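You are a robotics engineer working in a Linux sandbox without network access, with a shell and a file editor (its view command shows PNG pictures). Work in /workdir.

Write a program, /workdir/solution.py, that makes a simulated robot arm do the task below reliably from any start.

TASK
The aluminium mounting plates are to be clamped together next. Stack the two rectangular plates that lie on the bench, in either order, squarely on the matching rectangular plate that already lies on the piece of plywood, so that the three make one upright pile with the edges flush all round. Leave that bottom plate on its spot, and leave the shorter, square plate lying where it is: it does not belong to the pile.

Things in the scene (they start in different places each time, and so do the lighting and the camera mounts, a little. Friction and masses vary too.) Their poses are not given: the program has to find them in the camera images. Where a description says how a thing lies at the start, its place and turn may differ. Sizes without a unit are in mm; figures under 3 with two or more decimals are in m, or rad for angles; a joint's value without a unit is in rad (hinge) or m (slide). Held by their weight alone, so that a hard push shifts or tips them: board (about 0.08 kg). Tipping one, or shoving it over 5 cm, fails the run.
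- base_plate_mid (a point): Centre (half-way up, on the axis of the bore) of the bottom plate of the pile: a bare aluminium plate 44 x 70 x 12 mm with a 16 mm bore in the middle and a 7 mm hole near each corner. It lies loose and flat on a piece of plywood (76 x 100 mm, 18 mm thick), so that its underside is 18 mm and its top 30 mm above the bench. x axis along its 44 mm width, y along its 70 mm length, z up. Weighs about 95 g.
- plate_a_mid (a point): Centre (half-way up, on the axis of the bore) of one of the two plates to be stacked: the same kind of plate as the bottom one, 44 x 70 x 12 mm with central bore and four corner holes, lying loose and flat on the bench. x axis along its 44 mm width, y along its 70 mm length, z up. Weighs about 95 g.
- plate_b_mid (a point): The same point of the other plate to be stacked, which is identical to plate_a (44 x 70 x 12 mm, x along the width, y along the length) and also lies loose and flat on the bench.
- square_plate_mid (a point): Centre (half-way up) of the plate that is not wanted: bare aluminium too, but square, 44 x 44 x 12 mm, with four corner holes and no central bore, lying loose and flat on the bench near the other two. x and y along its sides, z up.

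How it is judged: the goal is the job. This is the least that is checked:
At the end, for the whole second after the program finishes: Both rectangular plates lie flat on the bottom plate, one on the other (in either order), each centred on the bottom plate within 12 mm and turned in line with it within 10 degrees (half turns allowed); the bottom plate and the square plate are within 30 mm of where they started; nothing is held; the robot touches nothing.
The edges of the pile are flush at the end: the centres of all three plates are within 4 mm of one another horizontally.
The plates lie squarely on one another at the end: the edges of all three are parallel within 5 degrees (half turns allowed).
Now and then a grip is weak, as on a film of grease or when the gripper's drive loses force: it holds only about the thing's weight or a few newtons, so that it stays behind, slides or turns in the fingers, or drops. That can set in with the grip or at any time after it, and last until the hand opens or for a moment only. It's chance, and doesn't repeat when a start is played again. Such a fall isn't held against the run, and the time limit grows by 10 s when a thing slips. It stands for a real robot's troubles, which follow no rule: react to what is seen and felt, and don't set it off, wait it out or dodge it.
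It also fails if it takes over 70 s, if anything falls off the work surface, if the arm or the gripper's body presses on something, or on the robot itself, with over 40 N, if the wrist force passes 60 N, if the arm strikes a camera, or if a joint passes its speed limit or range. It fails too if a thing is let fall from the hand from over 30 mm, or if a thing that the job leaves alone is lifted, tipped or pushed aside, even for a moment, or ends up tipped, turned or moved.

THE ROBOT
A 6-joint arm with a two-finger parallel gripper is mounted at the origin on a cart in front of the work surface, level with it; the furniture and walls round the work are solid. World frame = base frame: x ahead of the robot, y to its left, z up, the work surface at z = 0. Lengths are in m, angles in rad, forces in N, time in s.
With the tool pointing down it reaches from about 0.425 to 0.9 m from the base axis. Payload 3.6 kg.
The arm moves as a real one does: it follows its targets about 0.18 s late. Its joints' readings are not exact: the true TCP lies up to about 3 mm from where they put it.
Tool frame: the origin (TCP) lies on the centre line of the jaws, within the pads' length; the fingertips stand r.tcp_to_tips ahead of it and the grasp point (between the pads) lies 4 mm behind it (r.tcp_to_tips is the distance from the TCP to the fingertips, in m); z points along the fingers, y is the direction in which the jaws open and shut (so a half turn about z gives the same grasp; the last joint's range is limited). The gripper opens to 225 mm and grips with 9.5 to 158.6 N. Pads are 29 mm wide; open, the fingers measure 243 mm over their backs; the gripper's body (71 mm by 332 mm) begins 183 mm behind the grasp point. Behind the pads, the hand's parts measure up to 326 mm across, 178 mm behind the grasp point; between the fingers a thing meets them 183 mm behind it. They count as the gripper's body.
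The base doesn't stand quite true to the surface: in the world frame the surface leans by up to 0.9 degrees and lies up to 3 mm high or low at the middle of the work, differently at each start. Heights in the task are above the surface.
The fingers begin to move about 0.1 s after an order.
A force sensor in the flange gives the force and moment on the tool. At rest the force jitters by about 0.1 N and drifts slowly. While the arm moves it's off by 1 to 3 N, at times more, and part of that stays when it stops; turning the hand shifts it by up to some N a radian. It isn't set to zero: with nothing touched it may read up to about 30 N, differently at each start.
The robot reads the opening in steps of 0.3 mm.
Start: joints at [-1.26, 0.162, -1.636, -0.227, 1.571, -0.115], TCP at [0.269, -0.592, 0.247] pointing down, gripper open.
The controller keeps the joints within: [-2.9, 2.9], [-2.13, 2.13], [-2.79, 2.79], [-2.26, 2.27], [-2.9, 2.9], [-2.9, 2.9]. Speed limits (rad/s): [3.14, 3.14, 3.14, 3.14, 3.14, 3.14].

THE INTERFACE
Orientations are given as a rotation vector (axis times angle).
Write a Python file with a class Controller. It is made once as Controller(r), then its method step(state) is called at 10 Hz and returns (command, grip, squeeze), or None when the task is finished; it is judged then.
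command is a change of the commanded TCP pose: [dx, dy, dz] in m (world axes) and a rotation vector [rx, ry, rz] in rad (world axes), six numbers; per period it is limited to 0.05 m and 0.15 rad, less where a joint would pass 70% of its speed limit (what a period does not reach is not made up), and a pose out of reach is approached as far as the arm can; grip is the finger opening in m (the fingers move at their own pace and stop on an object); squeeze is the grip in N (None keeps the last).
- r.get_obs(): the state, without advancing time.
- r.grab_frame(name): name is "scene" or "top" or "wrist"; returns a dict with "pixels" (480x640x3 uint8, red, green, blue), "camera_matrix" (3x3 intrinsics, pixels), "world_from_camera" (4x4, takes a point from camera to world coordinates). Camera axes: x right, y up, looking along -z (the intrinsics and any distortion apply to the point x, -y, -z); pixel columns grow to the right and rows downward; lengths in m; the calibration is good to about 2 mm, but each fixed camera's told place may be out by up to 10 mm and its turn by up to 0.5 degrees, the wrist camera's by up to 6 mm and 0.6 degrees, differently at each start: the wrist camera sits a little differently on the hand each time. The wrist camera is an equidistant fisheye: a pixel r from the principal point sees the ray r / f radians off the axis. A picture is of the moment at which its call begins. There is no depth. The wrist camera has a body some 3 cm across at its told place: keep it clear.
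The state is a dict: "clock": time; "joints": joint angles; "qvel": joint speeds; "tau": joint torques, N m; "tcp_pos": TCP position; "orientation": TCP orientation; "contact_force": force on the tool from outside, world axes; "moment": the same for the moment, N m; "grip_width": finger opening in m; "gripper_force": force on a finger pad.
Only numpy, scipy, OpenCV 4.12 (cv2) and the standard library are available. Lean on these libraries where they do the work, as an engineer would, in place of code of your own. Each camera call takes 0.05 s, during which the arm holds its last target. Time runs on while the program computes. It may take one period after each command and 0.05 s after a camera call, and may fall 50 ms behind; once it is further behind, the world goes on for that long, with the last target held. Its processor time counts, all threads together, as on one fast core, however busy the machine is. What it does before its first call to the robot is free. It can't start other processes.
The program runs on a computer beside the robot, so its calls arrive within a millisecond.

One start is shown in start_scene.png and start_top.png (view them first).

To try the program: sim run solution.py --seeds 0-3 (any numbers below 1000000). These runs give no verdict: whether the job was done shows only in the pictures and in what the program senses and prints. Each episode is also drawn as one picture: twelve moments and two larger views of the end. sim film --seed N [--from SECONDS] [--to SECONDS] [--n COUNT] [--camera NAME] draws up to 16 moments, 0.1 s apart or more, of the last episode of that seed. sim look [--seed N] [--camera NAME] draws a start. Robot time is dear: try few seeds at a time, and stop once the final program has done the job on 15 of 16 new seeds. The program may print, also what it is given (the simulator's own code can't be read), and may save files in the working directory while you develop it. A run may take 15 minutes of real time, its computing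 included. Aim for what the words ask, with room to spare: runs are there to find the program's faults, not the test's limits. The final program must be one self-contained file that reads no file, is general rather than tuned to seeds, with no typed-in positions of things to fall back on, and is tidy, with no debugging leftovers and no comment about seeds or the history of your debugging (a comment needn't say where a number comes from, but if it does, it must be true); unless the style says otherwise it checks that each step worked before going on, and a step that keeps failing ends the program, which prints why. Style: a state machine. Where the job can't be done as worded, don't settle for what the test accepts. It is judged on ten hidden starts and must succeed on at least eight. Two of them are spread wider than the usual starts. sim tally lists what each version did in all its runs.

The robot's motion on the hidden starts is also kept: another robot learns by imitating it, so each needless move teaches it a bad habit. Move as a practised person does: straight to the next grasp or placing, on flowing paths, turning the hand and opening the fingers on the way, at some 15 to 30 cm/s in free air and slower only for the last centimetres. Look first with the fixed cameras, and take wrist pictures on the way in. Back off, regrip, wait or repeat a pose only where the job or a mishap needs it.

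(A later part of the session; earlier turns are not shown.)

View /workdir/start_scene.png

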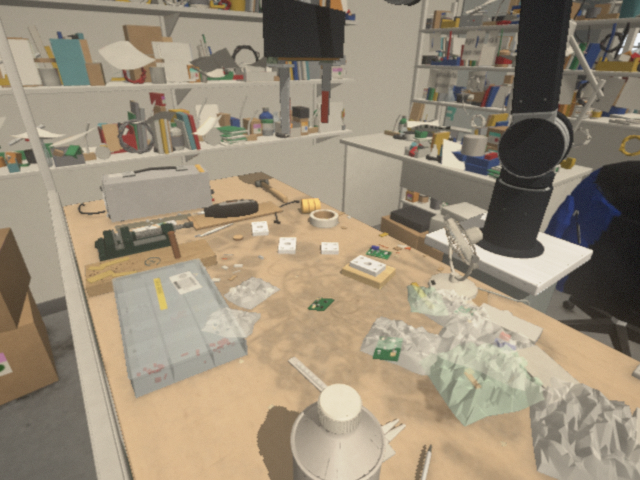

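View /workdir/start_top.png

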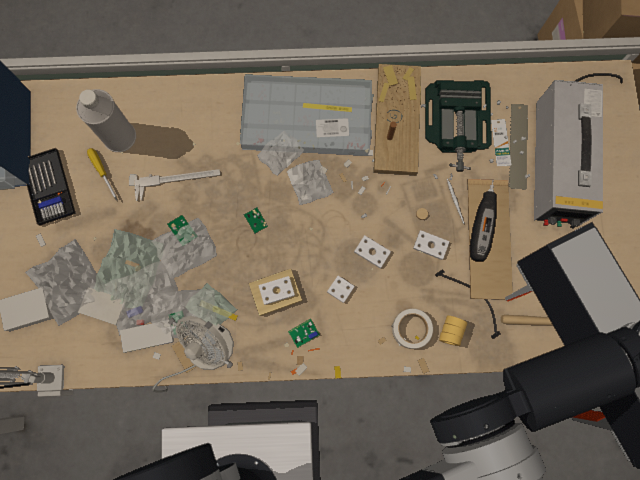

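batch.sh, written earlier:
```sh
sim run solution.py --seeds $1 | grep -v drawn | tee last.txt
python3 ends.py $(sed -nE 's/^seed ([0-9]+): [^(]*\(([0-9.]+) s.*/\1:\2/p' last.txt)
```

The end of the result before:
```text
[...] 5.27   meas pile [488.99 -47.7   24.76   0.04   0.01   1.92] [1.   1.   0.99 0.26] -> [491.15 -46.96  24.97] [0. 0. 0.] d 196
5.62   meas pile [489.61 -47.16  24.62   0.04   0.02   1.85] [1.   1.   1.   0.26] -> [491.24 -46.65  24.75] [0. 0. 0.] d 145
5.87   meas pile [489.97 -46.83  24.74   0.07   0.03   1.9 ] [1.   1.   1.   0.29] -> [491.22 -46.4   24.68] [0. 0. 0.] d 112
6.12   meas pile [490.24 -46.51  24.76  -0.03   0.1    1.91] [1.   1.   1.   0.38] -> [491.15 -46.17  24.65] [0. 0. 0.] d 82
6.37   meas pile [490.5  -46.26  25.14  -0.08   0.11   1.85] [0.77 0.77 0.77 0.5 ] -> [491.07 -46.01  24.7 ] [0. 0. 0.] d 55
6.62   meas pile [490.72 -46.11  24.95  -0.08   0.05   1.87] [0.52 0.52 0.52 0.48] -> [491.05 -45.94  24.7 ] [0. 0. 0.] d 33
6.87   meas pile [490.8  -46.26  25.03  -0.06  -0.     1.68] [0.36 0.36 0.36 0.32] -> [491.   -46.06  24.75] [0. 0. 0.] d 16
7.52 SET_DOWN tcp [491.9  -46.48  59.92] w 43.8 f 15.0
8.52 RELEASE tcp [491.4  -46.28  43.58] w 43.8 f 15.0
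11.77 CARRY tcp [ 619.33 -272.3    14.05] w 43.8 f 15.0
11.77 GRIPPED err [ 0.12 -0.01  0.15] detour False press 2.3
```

```bash
cd /workdir && md5sum solution.py && bash batch.sh 7001-7004 | grep -v "printed:"; cp pics/a.png pics/b.png; bash batch.sh 7005-7008 | grep -v "printed:"
```

View /workdir/pics/b.png

View /workdir/pics/a.png

```text
a727a4e0a3964d6ef79a34e01566c444  solution.py
seed 7001: ran (14.67 s, 0.32 s of it while the program computed)
  peaks (forces smoothed over 0.04 s; joint_speed as a share of its limit): {'wrist_N': 9.6, 'joint_speed': 0.27}
    Both plates lie flush on the bottom plate.
seed 7002: ran (15.39 s, 0.34 s of it while the program computed)
  peaks (forces smoothed over 0.04 s; joint_speed as a share of its limit): {'wrist_N': 6.41, 'joint_speed': 0.39}
    Both plates lie flush on the bottom plate.
seed 7003: ran (14.79 s, 0.29 s of it while the program computed)
  peaks (forces smoothed over 0.04 s; joint_speed as a share of its limit): {'wrist_N': 8.21, 'joint_speed': 0.42}
    Both plates lie flush on the bottom plate.
seed 7004: ran (14.52 s, 0.32 s of it while the program computed)
  peaks (forces smoothed over 0.04 s; joint_speed as a share of its limit): {'wrist_N': 10.5, 'joint_speed': 0.39}
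    Both plates lie flush on the bottom plate.
4 run
seed 7005: ran (17.42 s, 0.32 s of it while the program computed)
  peaks (forces smoothed over 0.04 s; joint_speed as a share of its limit): {'wrist_N': 7.74, 'joint_speed': 0.32}
    Both plates lie flush on the bottom plate.
seed 7006: ran (15.79 s, 0.34 s of it while the program computed)
  peaks (forces smoothed over 0.04 s; joint_speed as a share of its limit): {'wrist_N': 6.19, 'joint_speed': 0.52}
    Both plates lie flush on the bottom plate.
seed 7007: ran (15.97 s, 0.32 s of it while the program computed)
  peaks (forces smoothed over 0.04 s; joint_speed as a share of its limit): {'wrist_N': 6.28, 'joint_speed': 0.54}
    Both plates lie flush on the bottom plate.
seed 7008: ran (15.24 s, 0.34 s of it while the program computed)
  peaks (forces smoothed over 0.04 s; joint_speed as a share of its limit): {'wrist_N': 5.8, 'joint_speed': 0.46}
    Both plates lie flush on the bottom plate.
4 run
```

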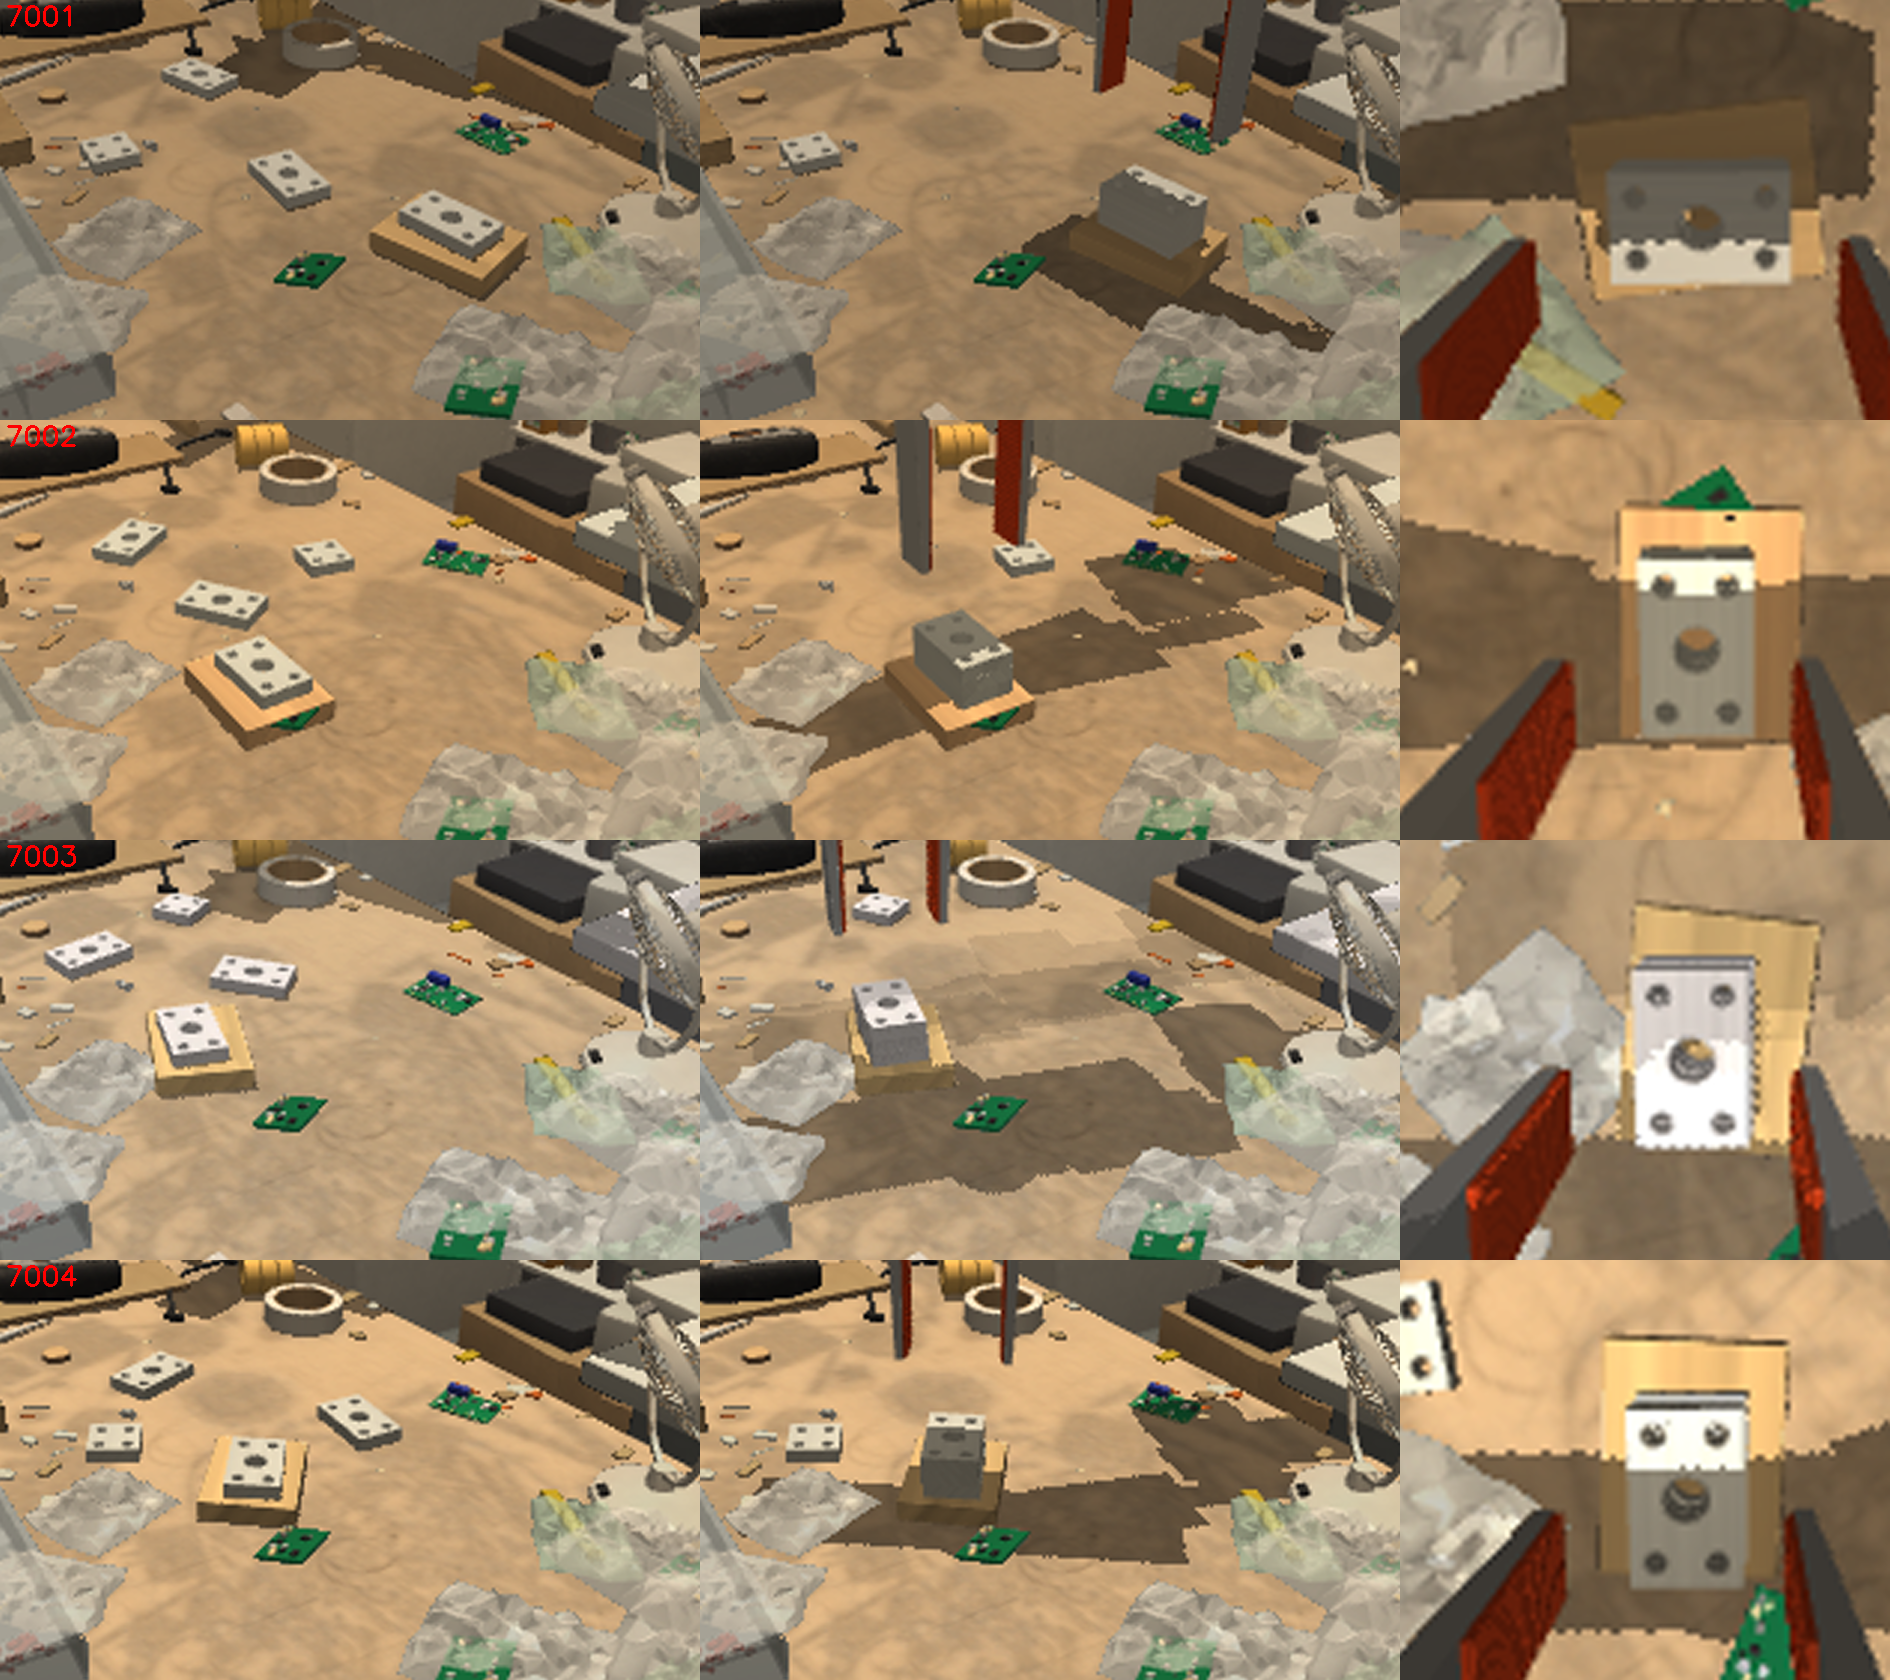

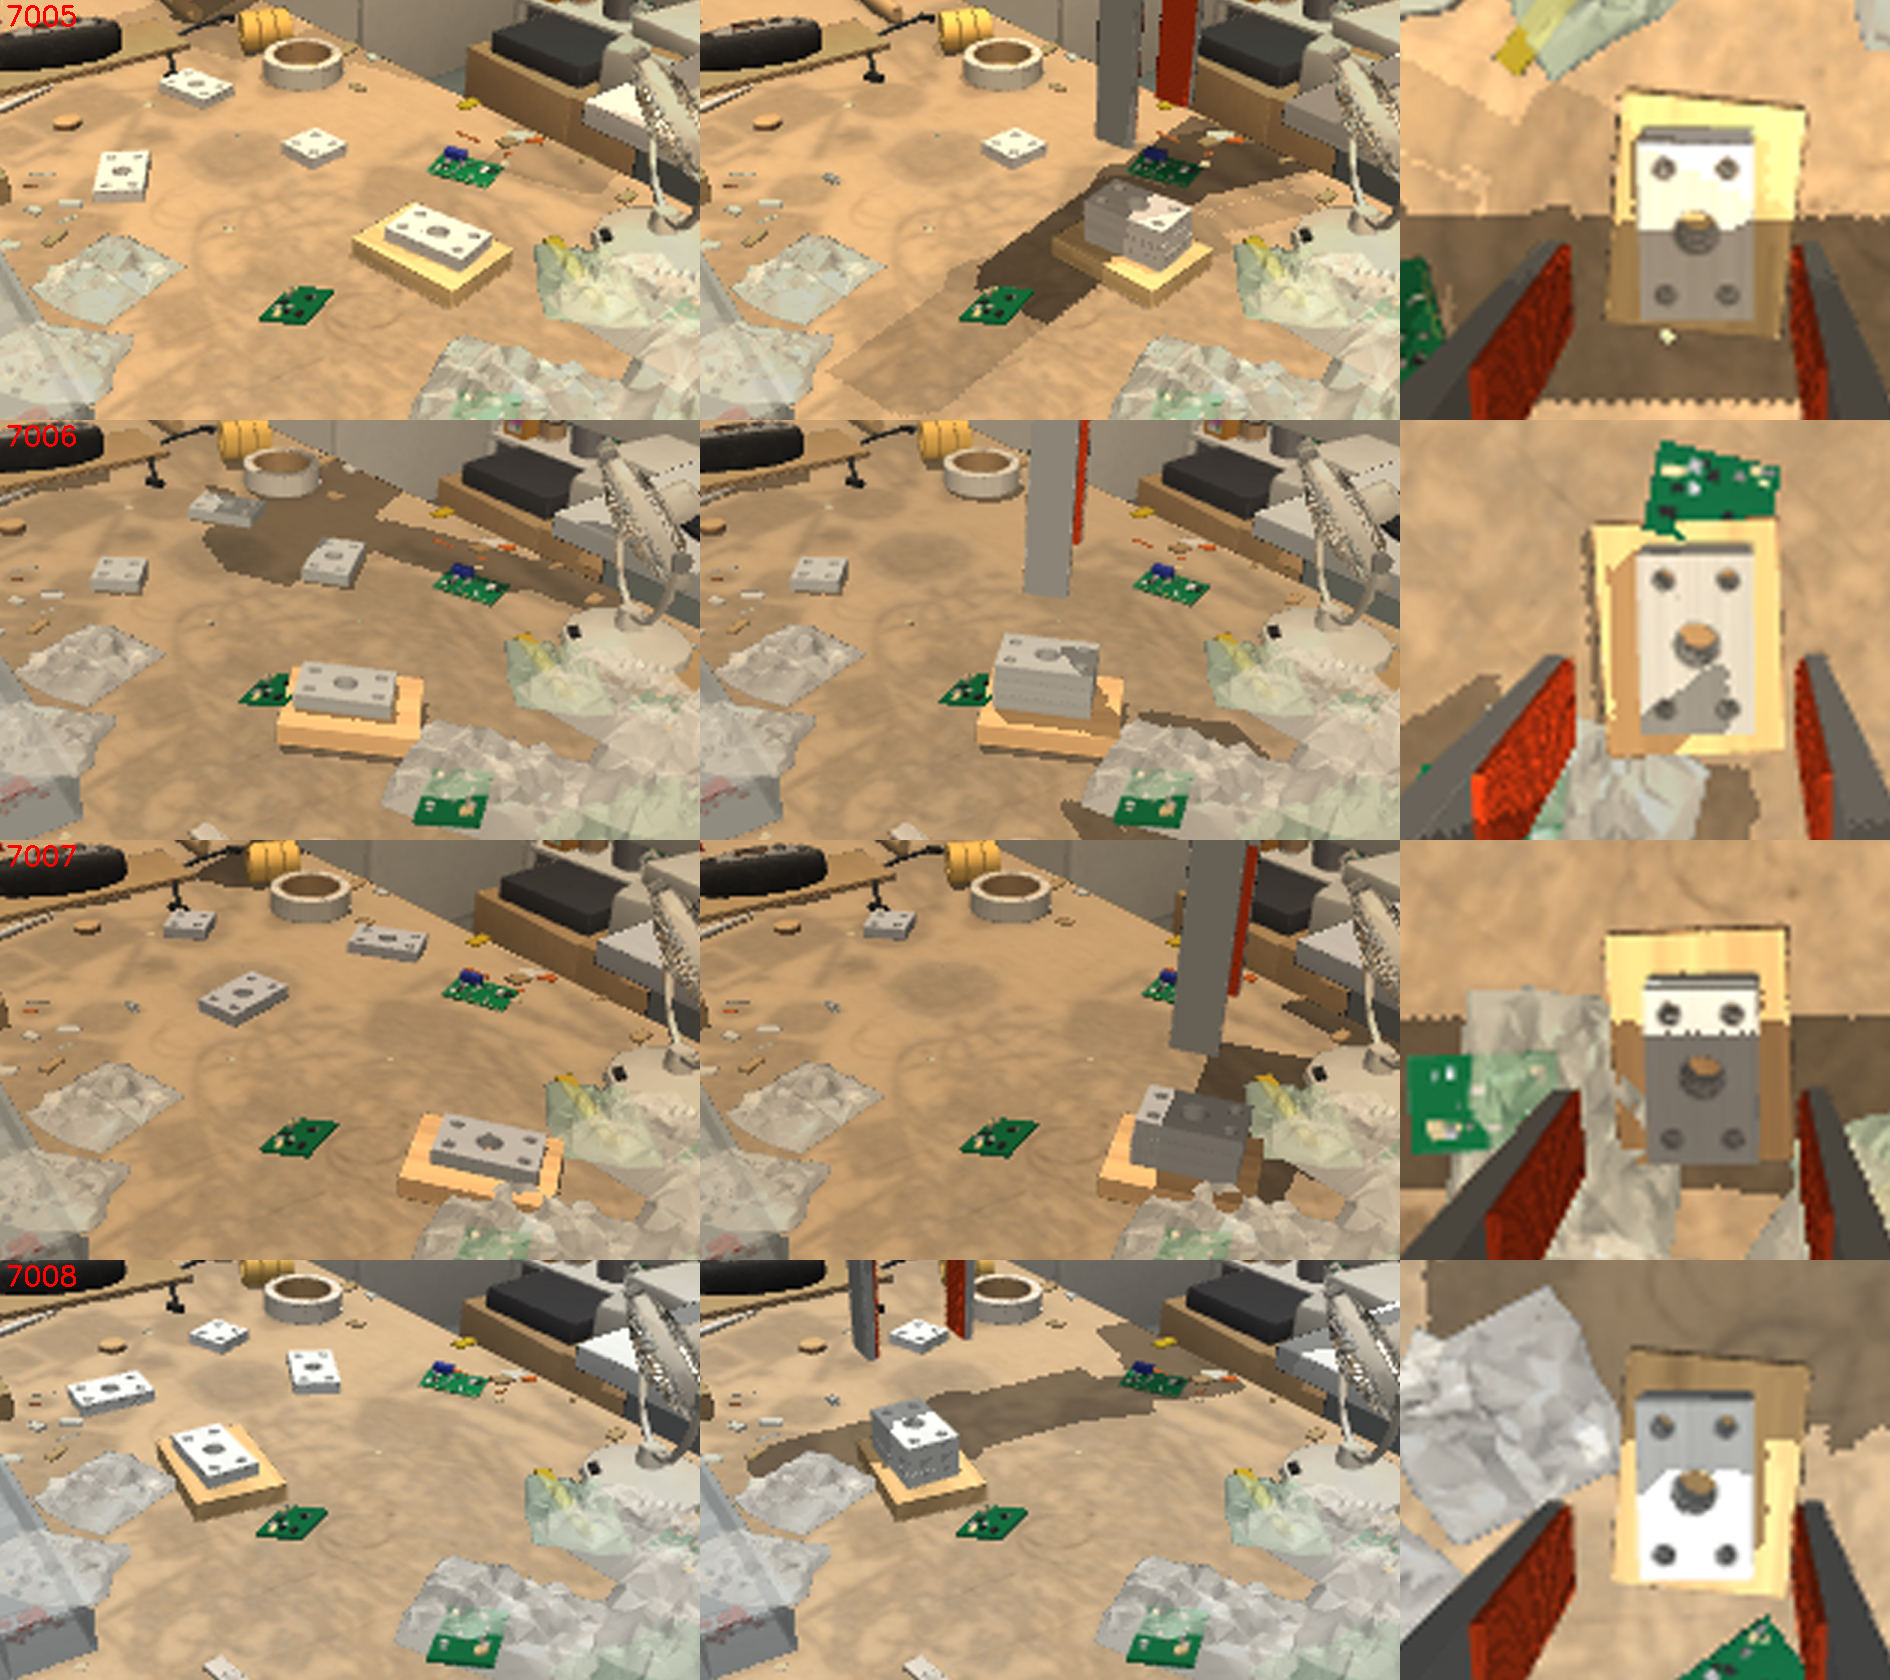

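```bash
cd /workdir && bash batch.sh 7009-7012 | grep -v "printed:"; cp pics/a.png pics/b.png; bash batch.sh 7013-7016 | grep -v "printed:"
```

View /workdir/pics/b.png

View /workdir/pics/a.png

```text
seed 7009: ran (14.75 s, 0.35 s of it while the program computed)
  peaks (forces smoothed over 0.04 s; joint_speed as a share of its limit): {'wrist_N': 7.03, 'joint_speed': 0.29}
    Both plates lie flush on the bottom plate.
seed 7010: ran (15.93 s, 0.33 s of it while the program computed)
  peaks (forces smoothed over 0.04 s; joint_speed as a share of its limit): {'wrist_N': 10.19, 'joint_speed': 0.29}
    Both plates lie flush on the bottom plate.
seed 7011: ran (17.41 s, 0.31 s of it while the program computed)
  peaks (forces smoothed over 0.04 s; joint_speed as a share of its limit): {'wrist_N': 8.66, 'joint_speed': 0.34}
    Both plates lie flush on the bottom plate.
seed 7012: ran (15.49 s, 0.34 s of it while the program computed)
  peaks (forces smoothed over 0.04 s; joint_speed as a share of its limit): {'wrist_N': 8.16, 'joint_speed': 0.34}
    Both plates lie flush on the bottom plate.
4 run
seed 7013: ran (14.52 s, 0.32 s of it while the program computed)
  peaks (forces smoothed over 0.04 s; joint_speed as a share of its limit): {'wrist_N': 9.71, 'joint_speed': 0.37}
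    Both plates lie flush on the bottom plate.
seed 7014: ran (14.41 s, 0.31 s of it while the program computed)
  peaks (forces smoothed over 0.04 s; joint_speed as a share of its limit): {'wrist_N': 8.8, 'joint_speed': 0.22}
    Both plates lie flush on the bottom plate.
seed 7015: ran (15.52 s, 0.32 s of it while the program computed)
  peaks (forces smoothed over 0.04 s; joint_speed as a share of its limit): {'wrist_N': 8.84, 'joint_speed': 0.36}
    Both plates lie flush on the bottom plate.
seed 7016: ran (18.01 s, 0.36 s of it while the program computed)
  peaks (forces smoothed over 0.04 s; joint_speed as a share of its limit): {'wrist_N': 7.02, 'joint_speed': 0.54}
    4.6 s: the plate slipped from the fingers
    Both plates lie flush on the bottom plate.
4 run
```

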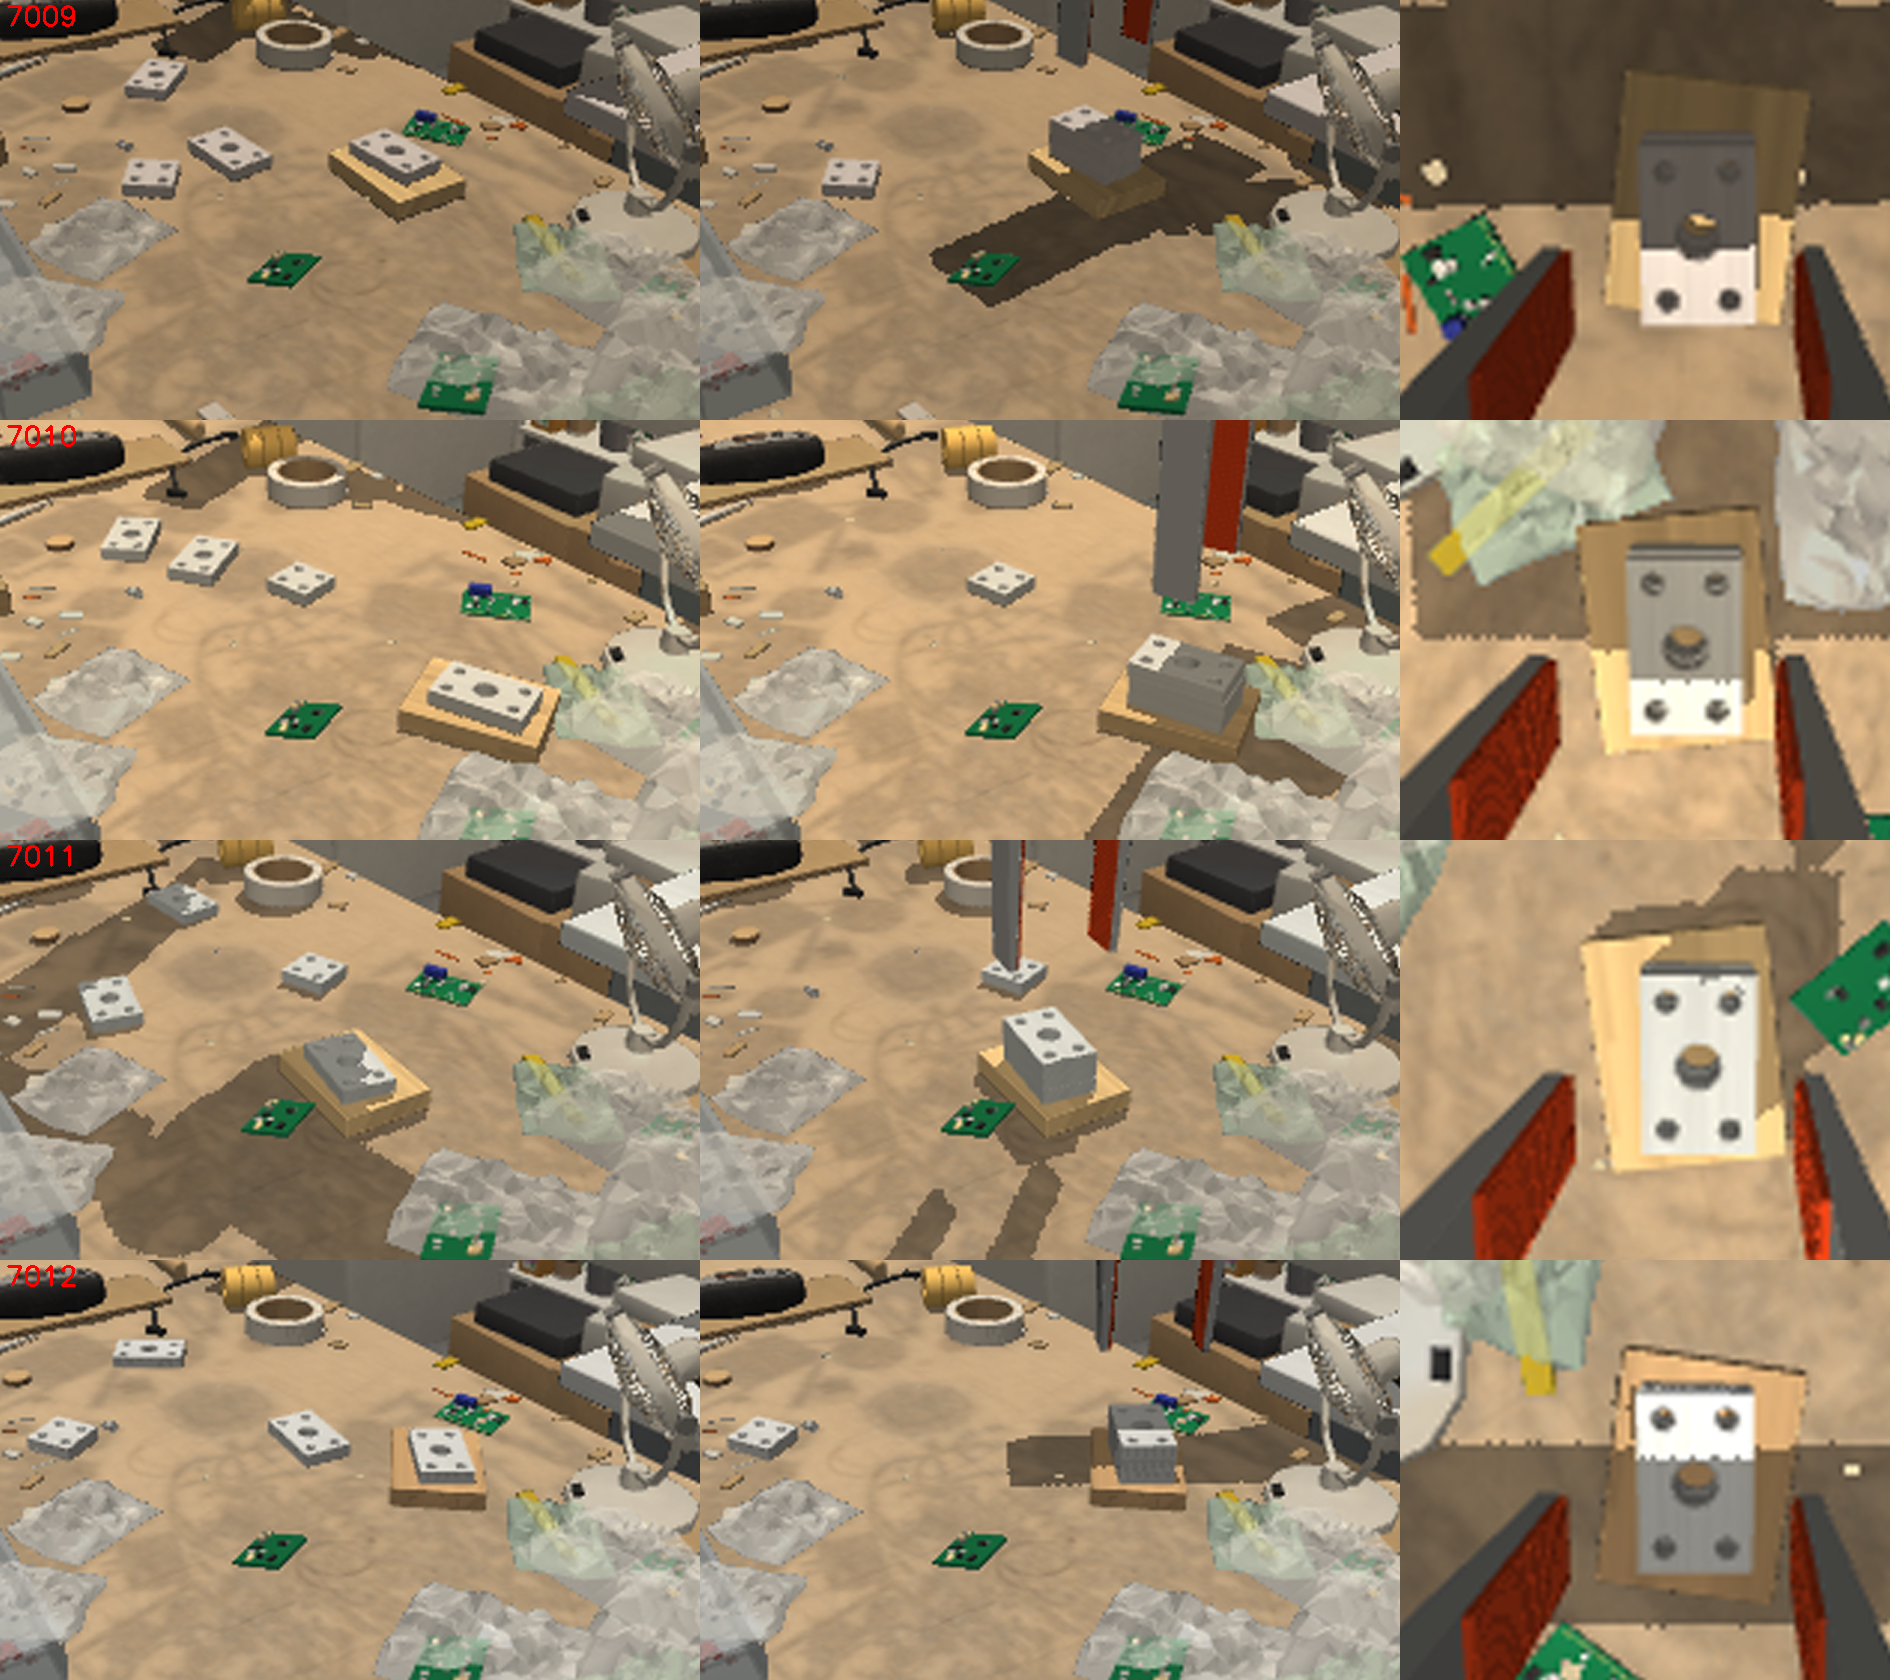

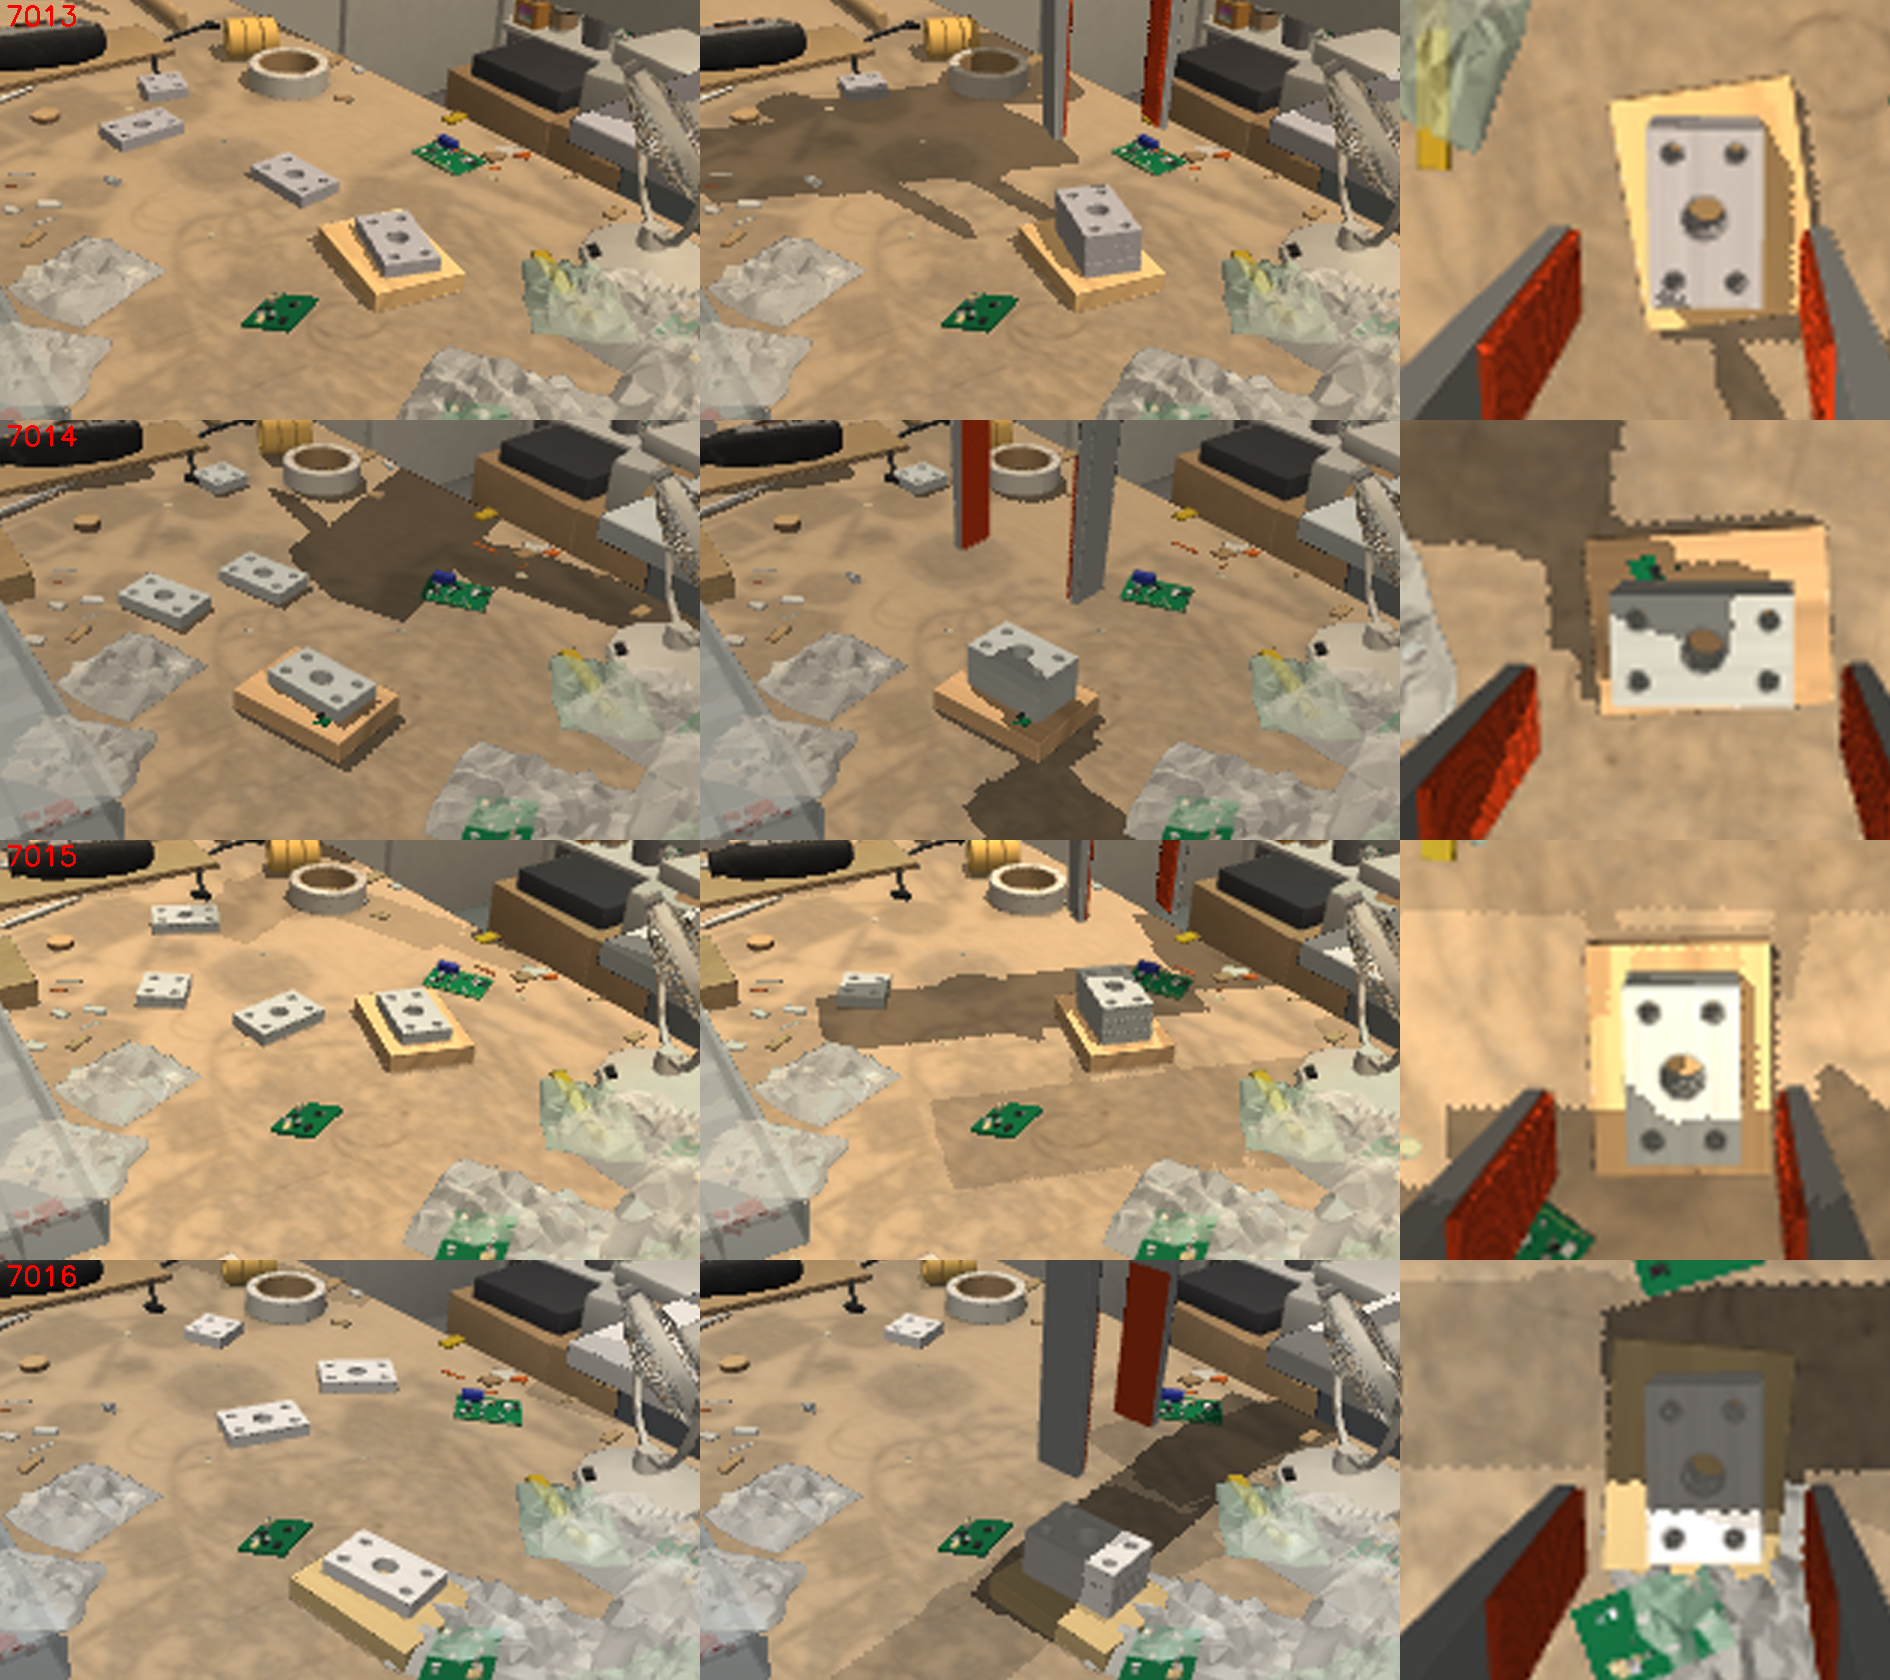

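```bash
cd /workdir && md5sum solution.py && wc -l solution.py && sim tally | tail -40
```

```text
a727a4e0a3964d6ef79a34e01566c444  solution.py
1282 solution.py
versions 1-15: 29 runs
version 16, dev.py: 1 runs, on seeds 160; peak wrist force 4 N, highest fall 2 mm, largest shift of a thing to be left alone 0 mm
version 17, dev.py: 1 runs, on seeds 183; peak wrist force 61 N, highest fall 3 mm, largest shift of a thing to be left alone 0 mm
version 18, dev.py: 1 runs, on seeds 183; peak wrist force 66 N, highest fall 3 mm, largest shift of a thing to be left alone 0 mm
version 19, dev.py: 1 runs, on seeds 183; peak wrist force 64 N, highest fall 3 mm, largest shift of a thing to be left alone 0 mm
version 20, dev.py: 1 runs, on seeds 183; peak wrist force 10 N, highest fall 3 mm, largest shift of a thing to be left alone 0 mm
version 21, solution.py: 12 runs, on seeds 5001-5012; peak wrist force 14 N, highest fall 0 mm, largest shift of a thing to be left alone 0 mm
version 22, dev.py: 1 runs, on seeds 5011; peak wrist force 13 N, highest fall 2 mm, largest shift of a thing to be left alone 1 mm
version 23, dev.py: 2 runs, on seeds 168,5011; peak wrist force 10 N, highest fall 0 mm, largest shift of a thing to be left alone 0 mm
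version 24, dev.py: 1 runs, on seeds 5011; peak wrist force 10 N, highest fall 4 mm, largest shift of a thing to be left alone 1 mm
version 25, solution.py: 16 runs, on seeds 6001-6016; peak wrist force 11 N, highest fall 0 mm, largest shift of a thing to be left alone 0 mm
version 26, dev.py: 1 runs, on seeds 6010; peak wrist force 8 N, highest fall 0 mm, largest shift of a thing to be left alone 0 mm
version 27, solution.py as it stands: 16 runs, on seeds 7001-7016; peak wrist force 10 N, highest fall 0 mm, largest shift of a thing to be left alone 0 mm
```

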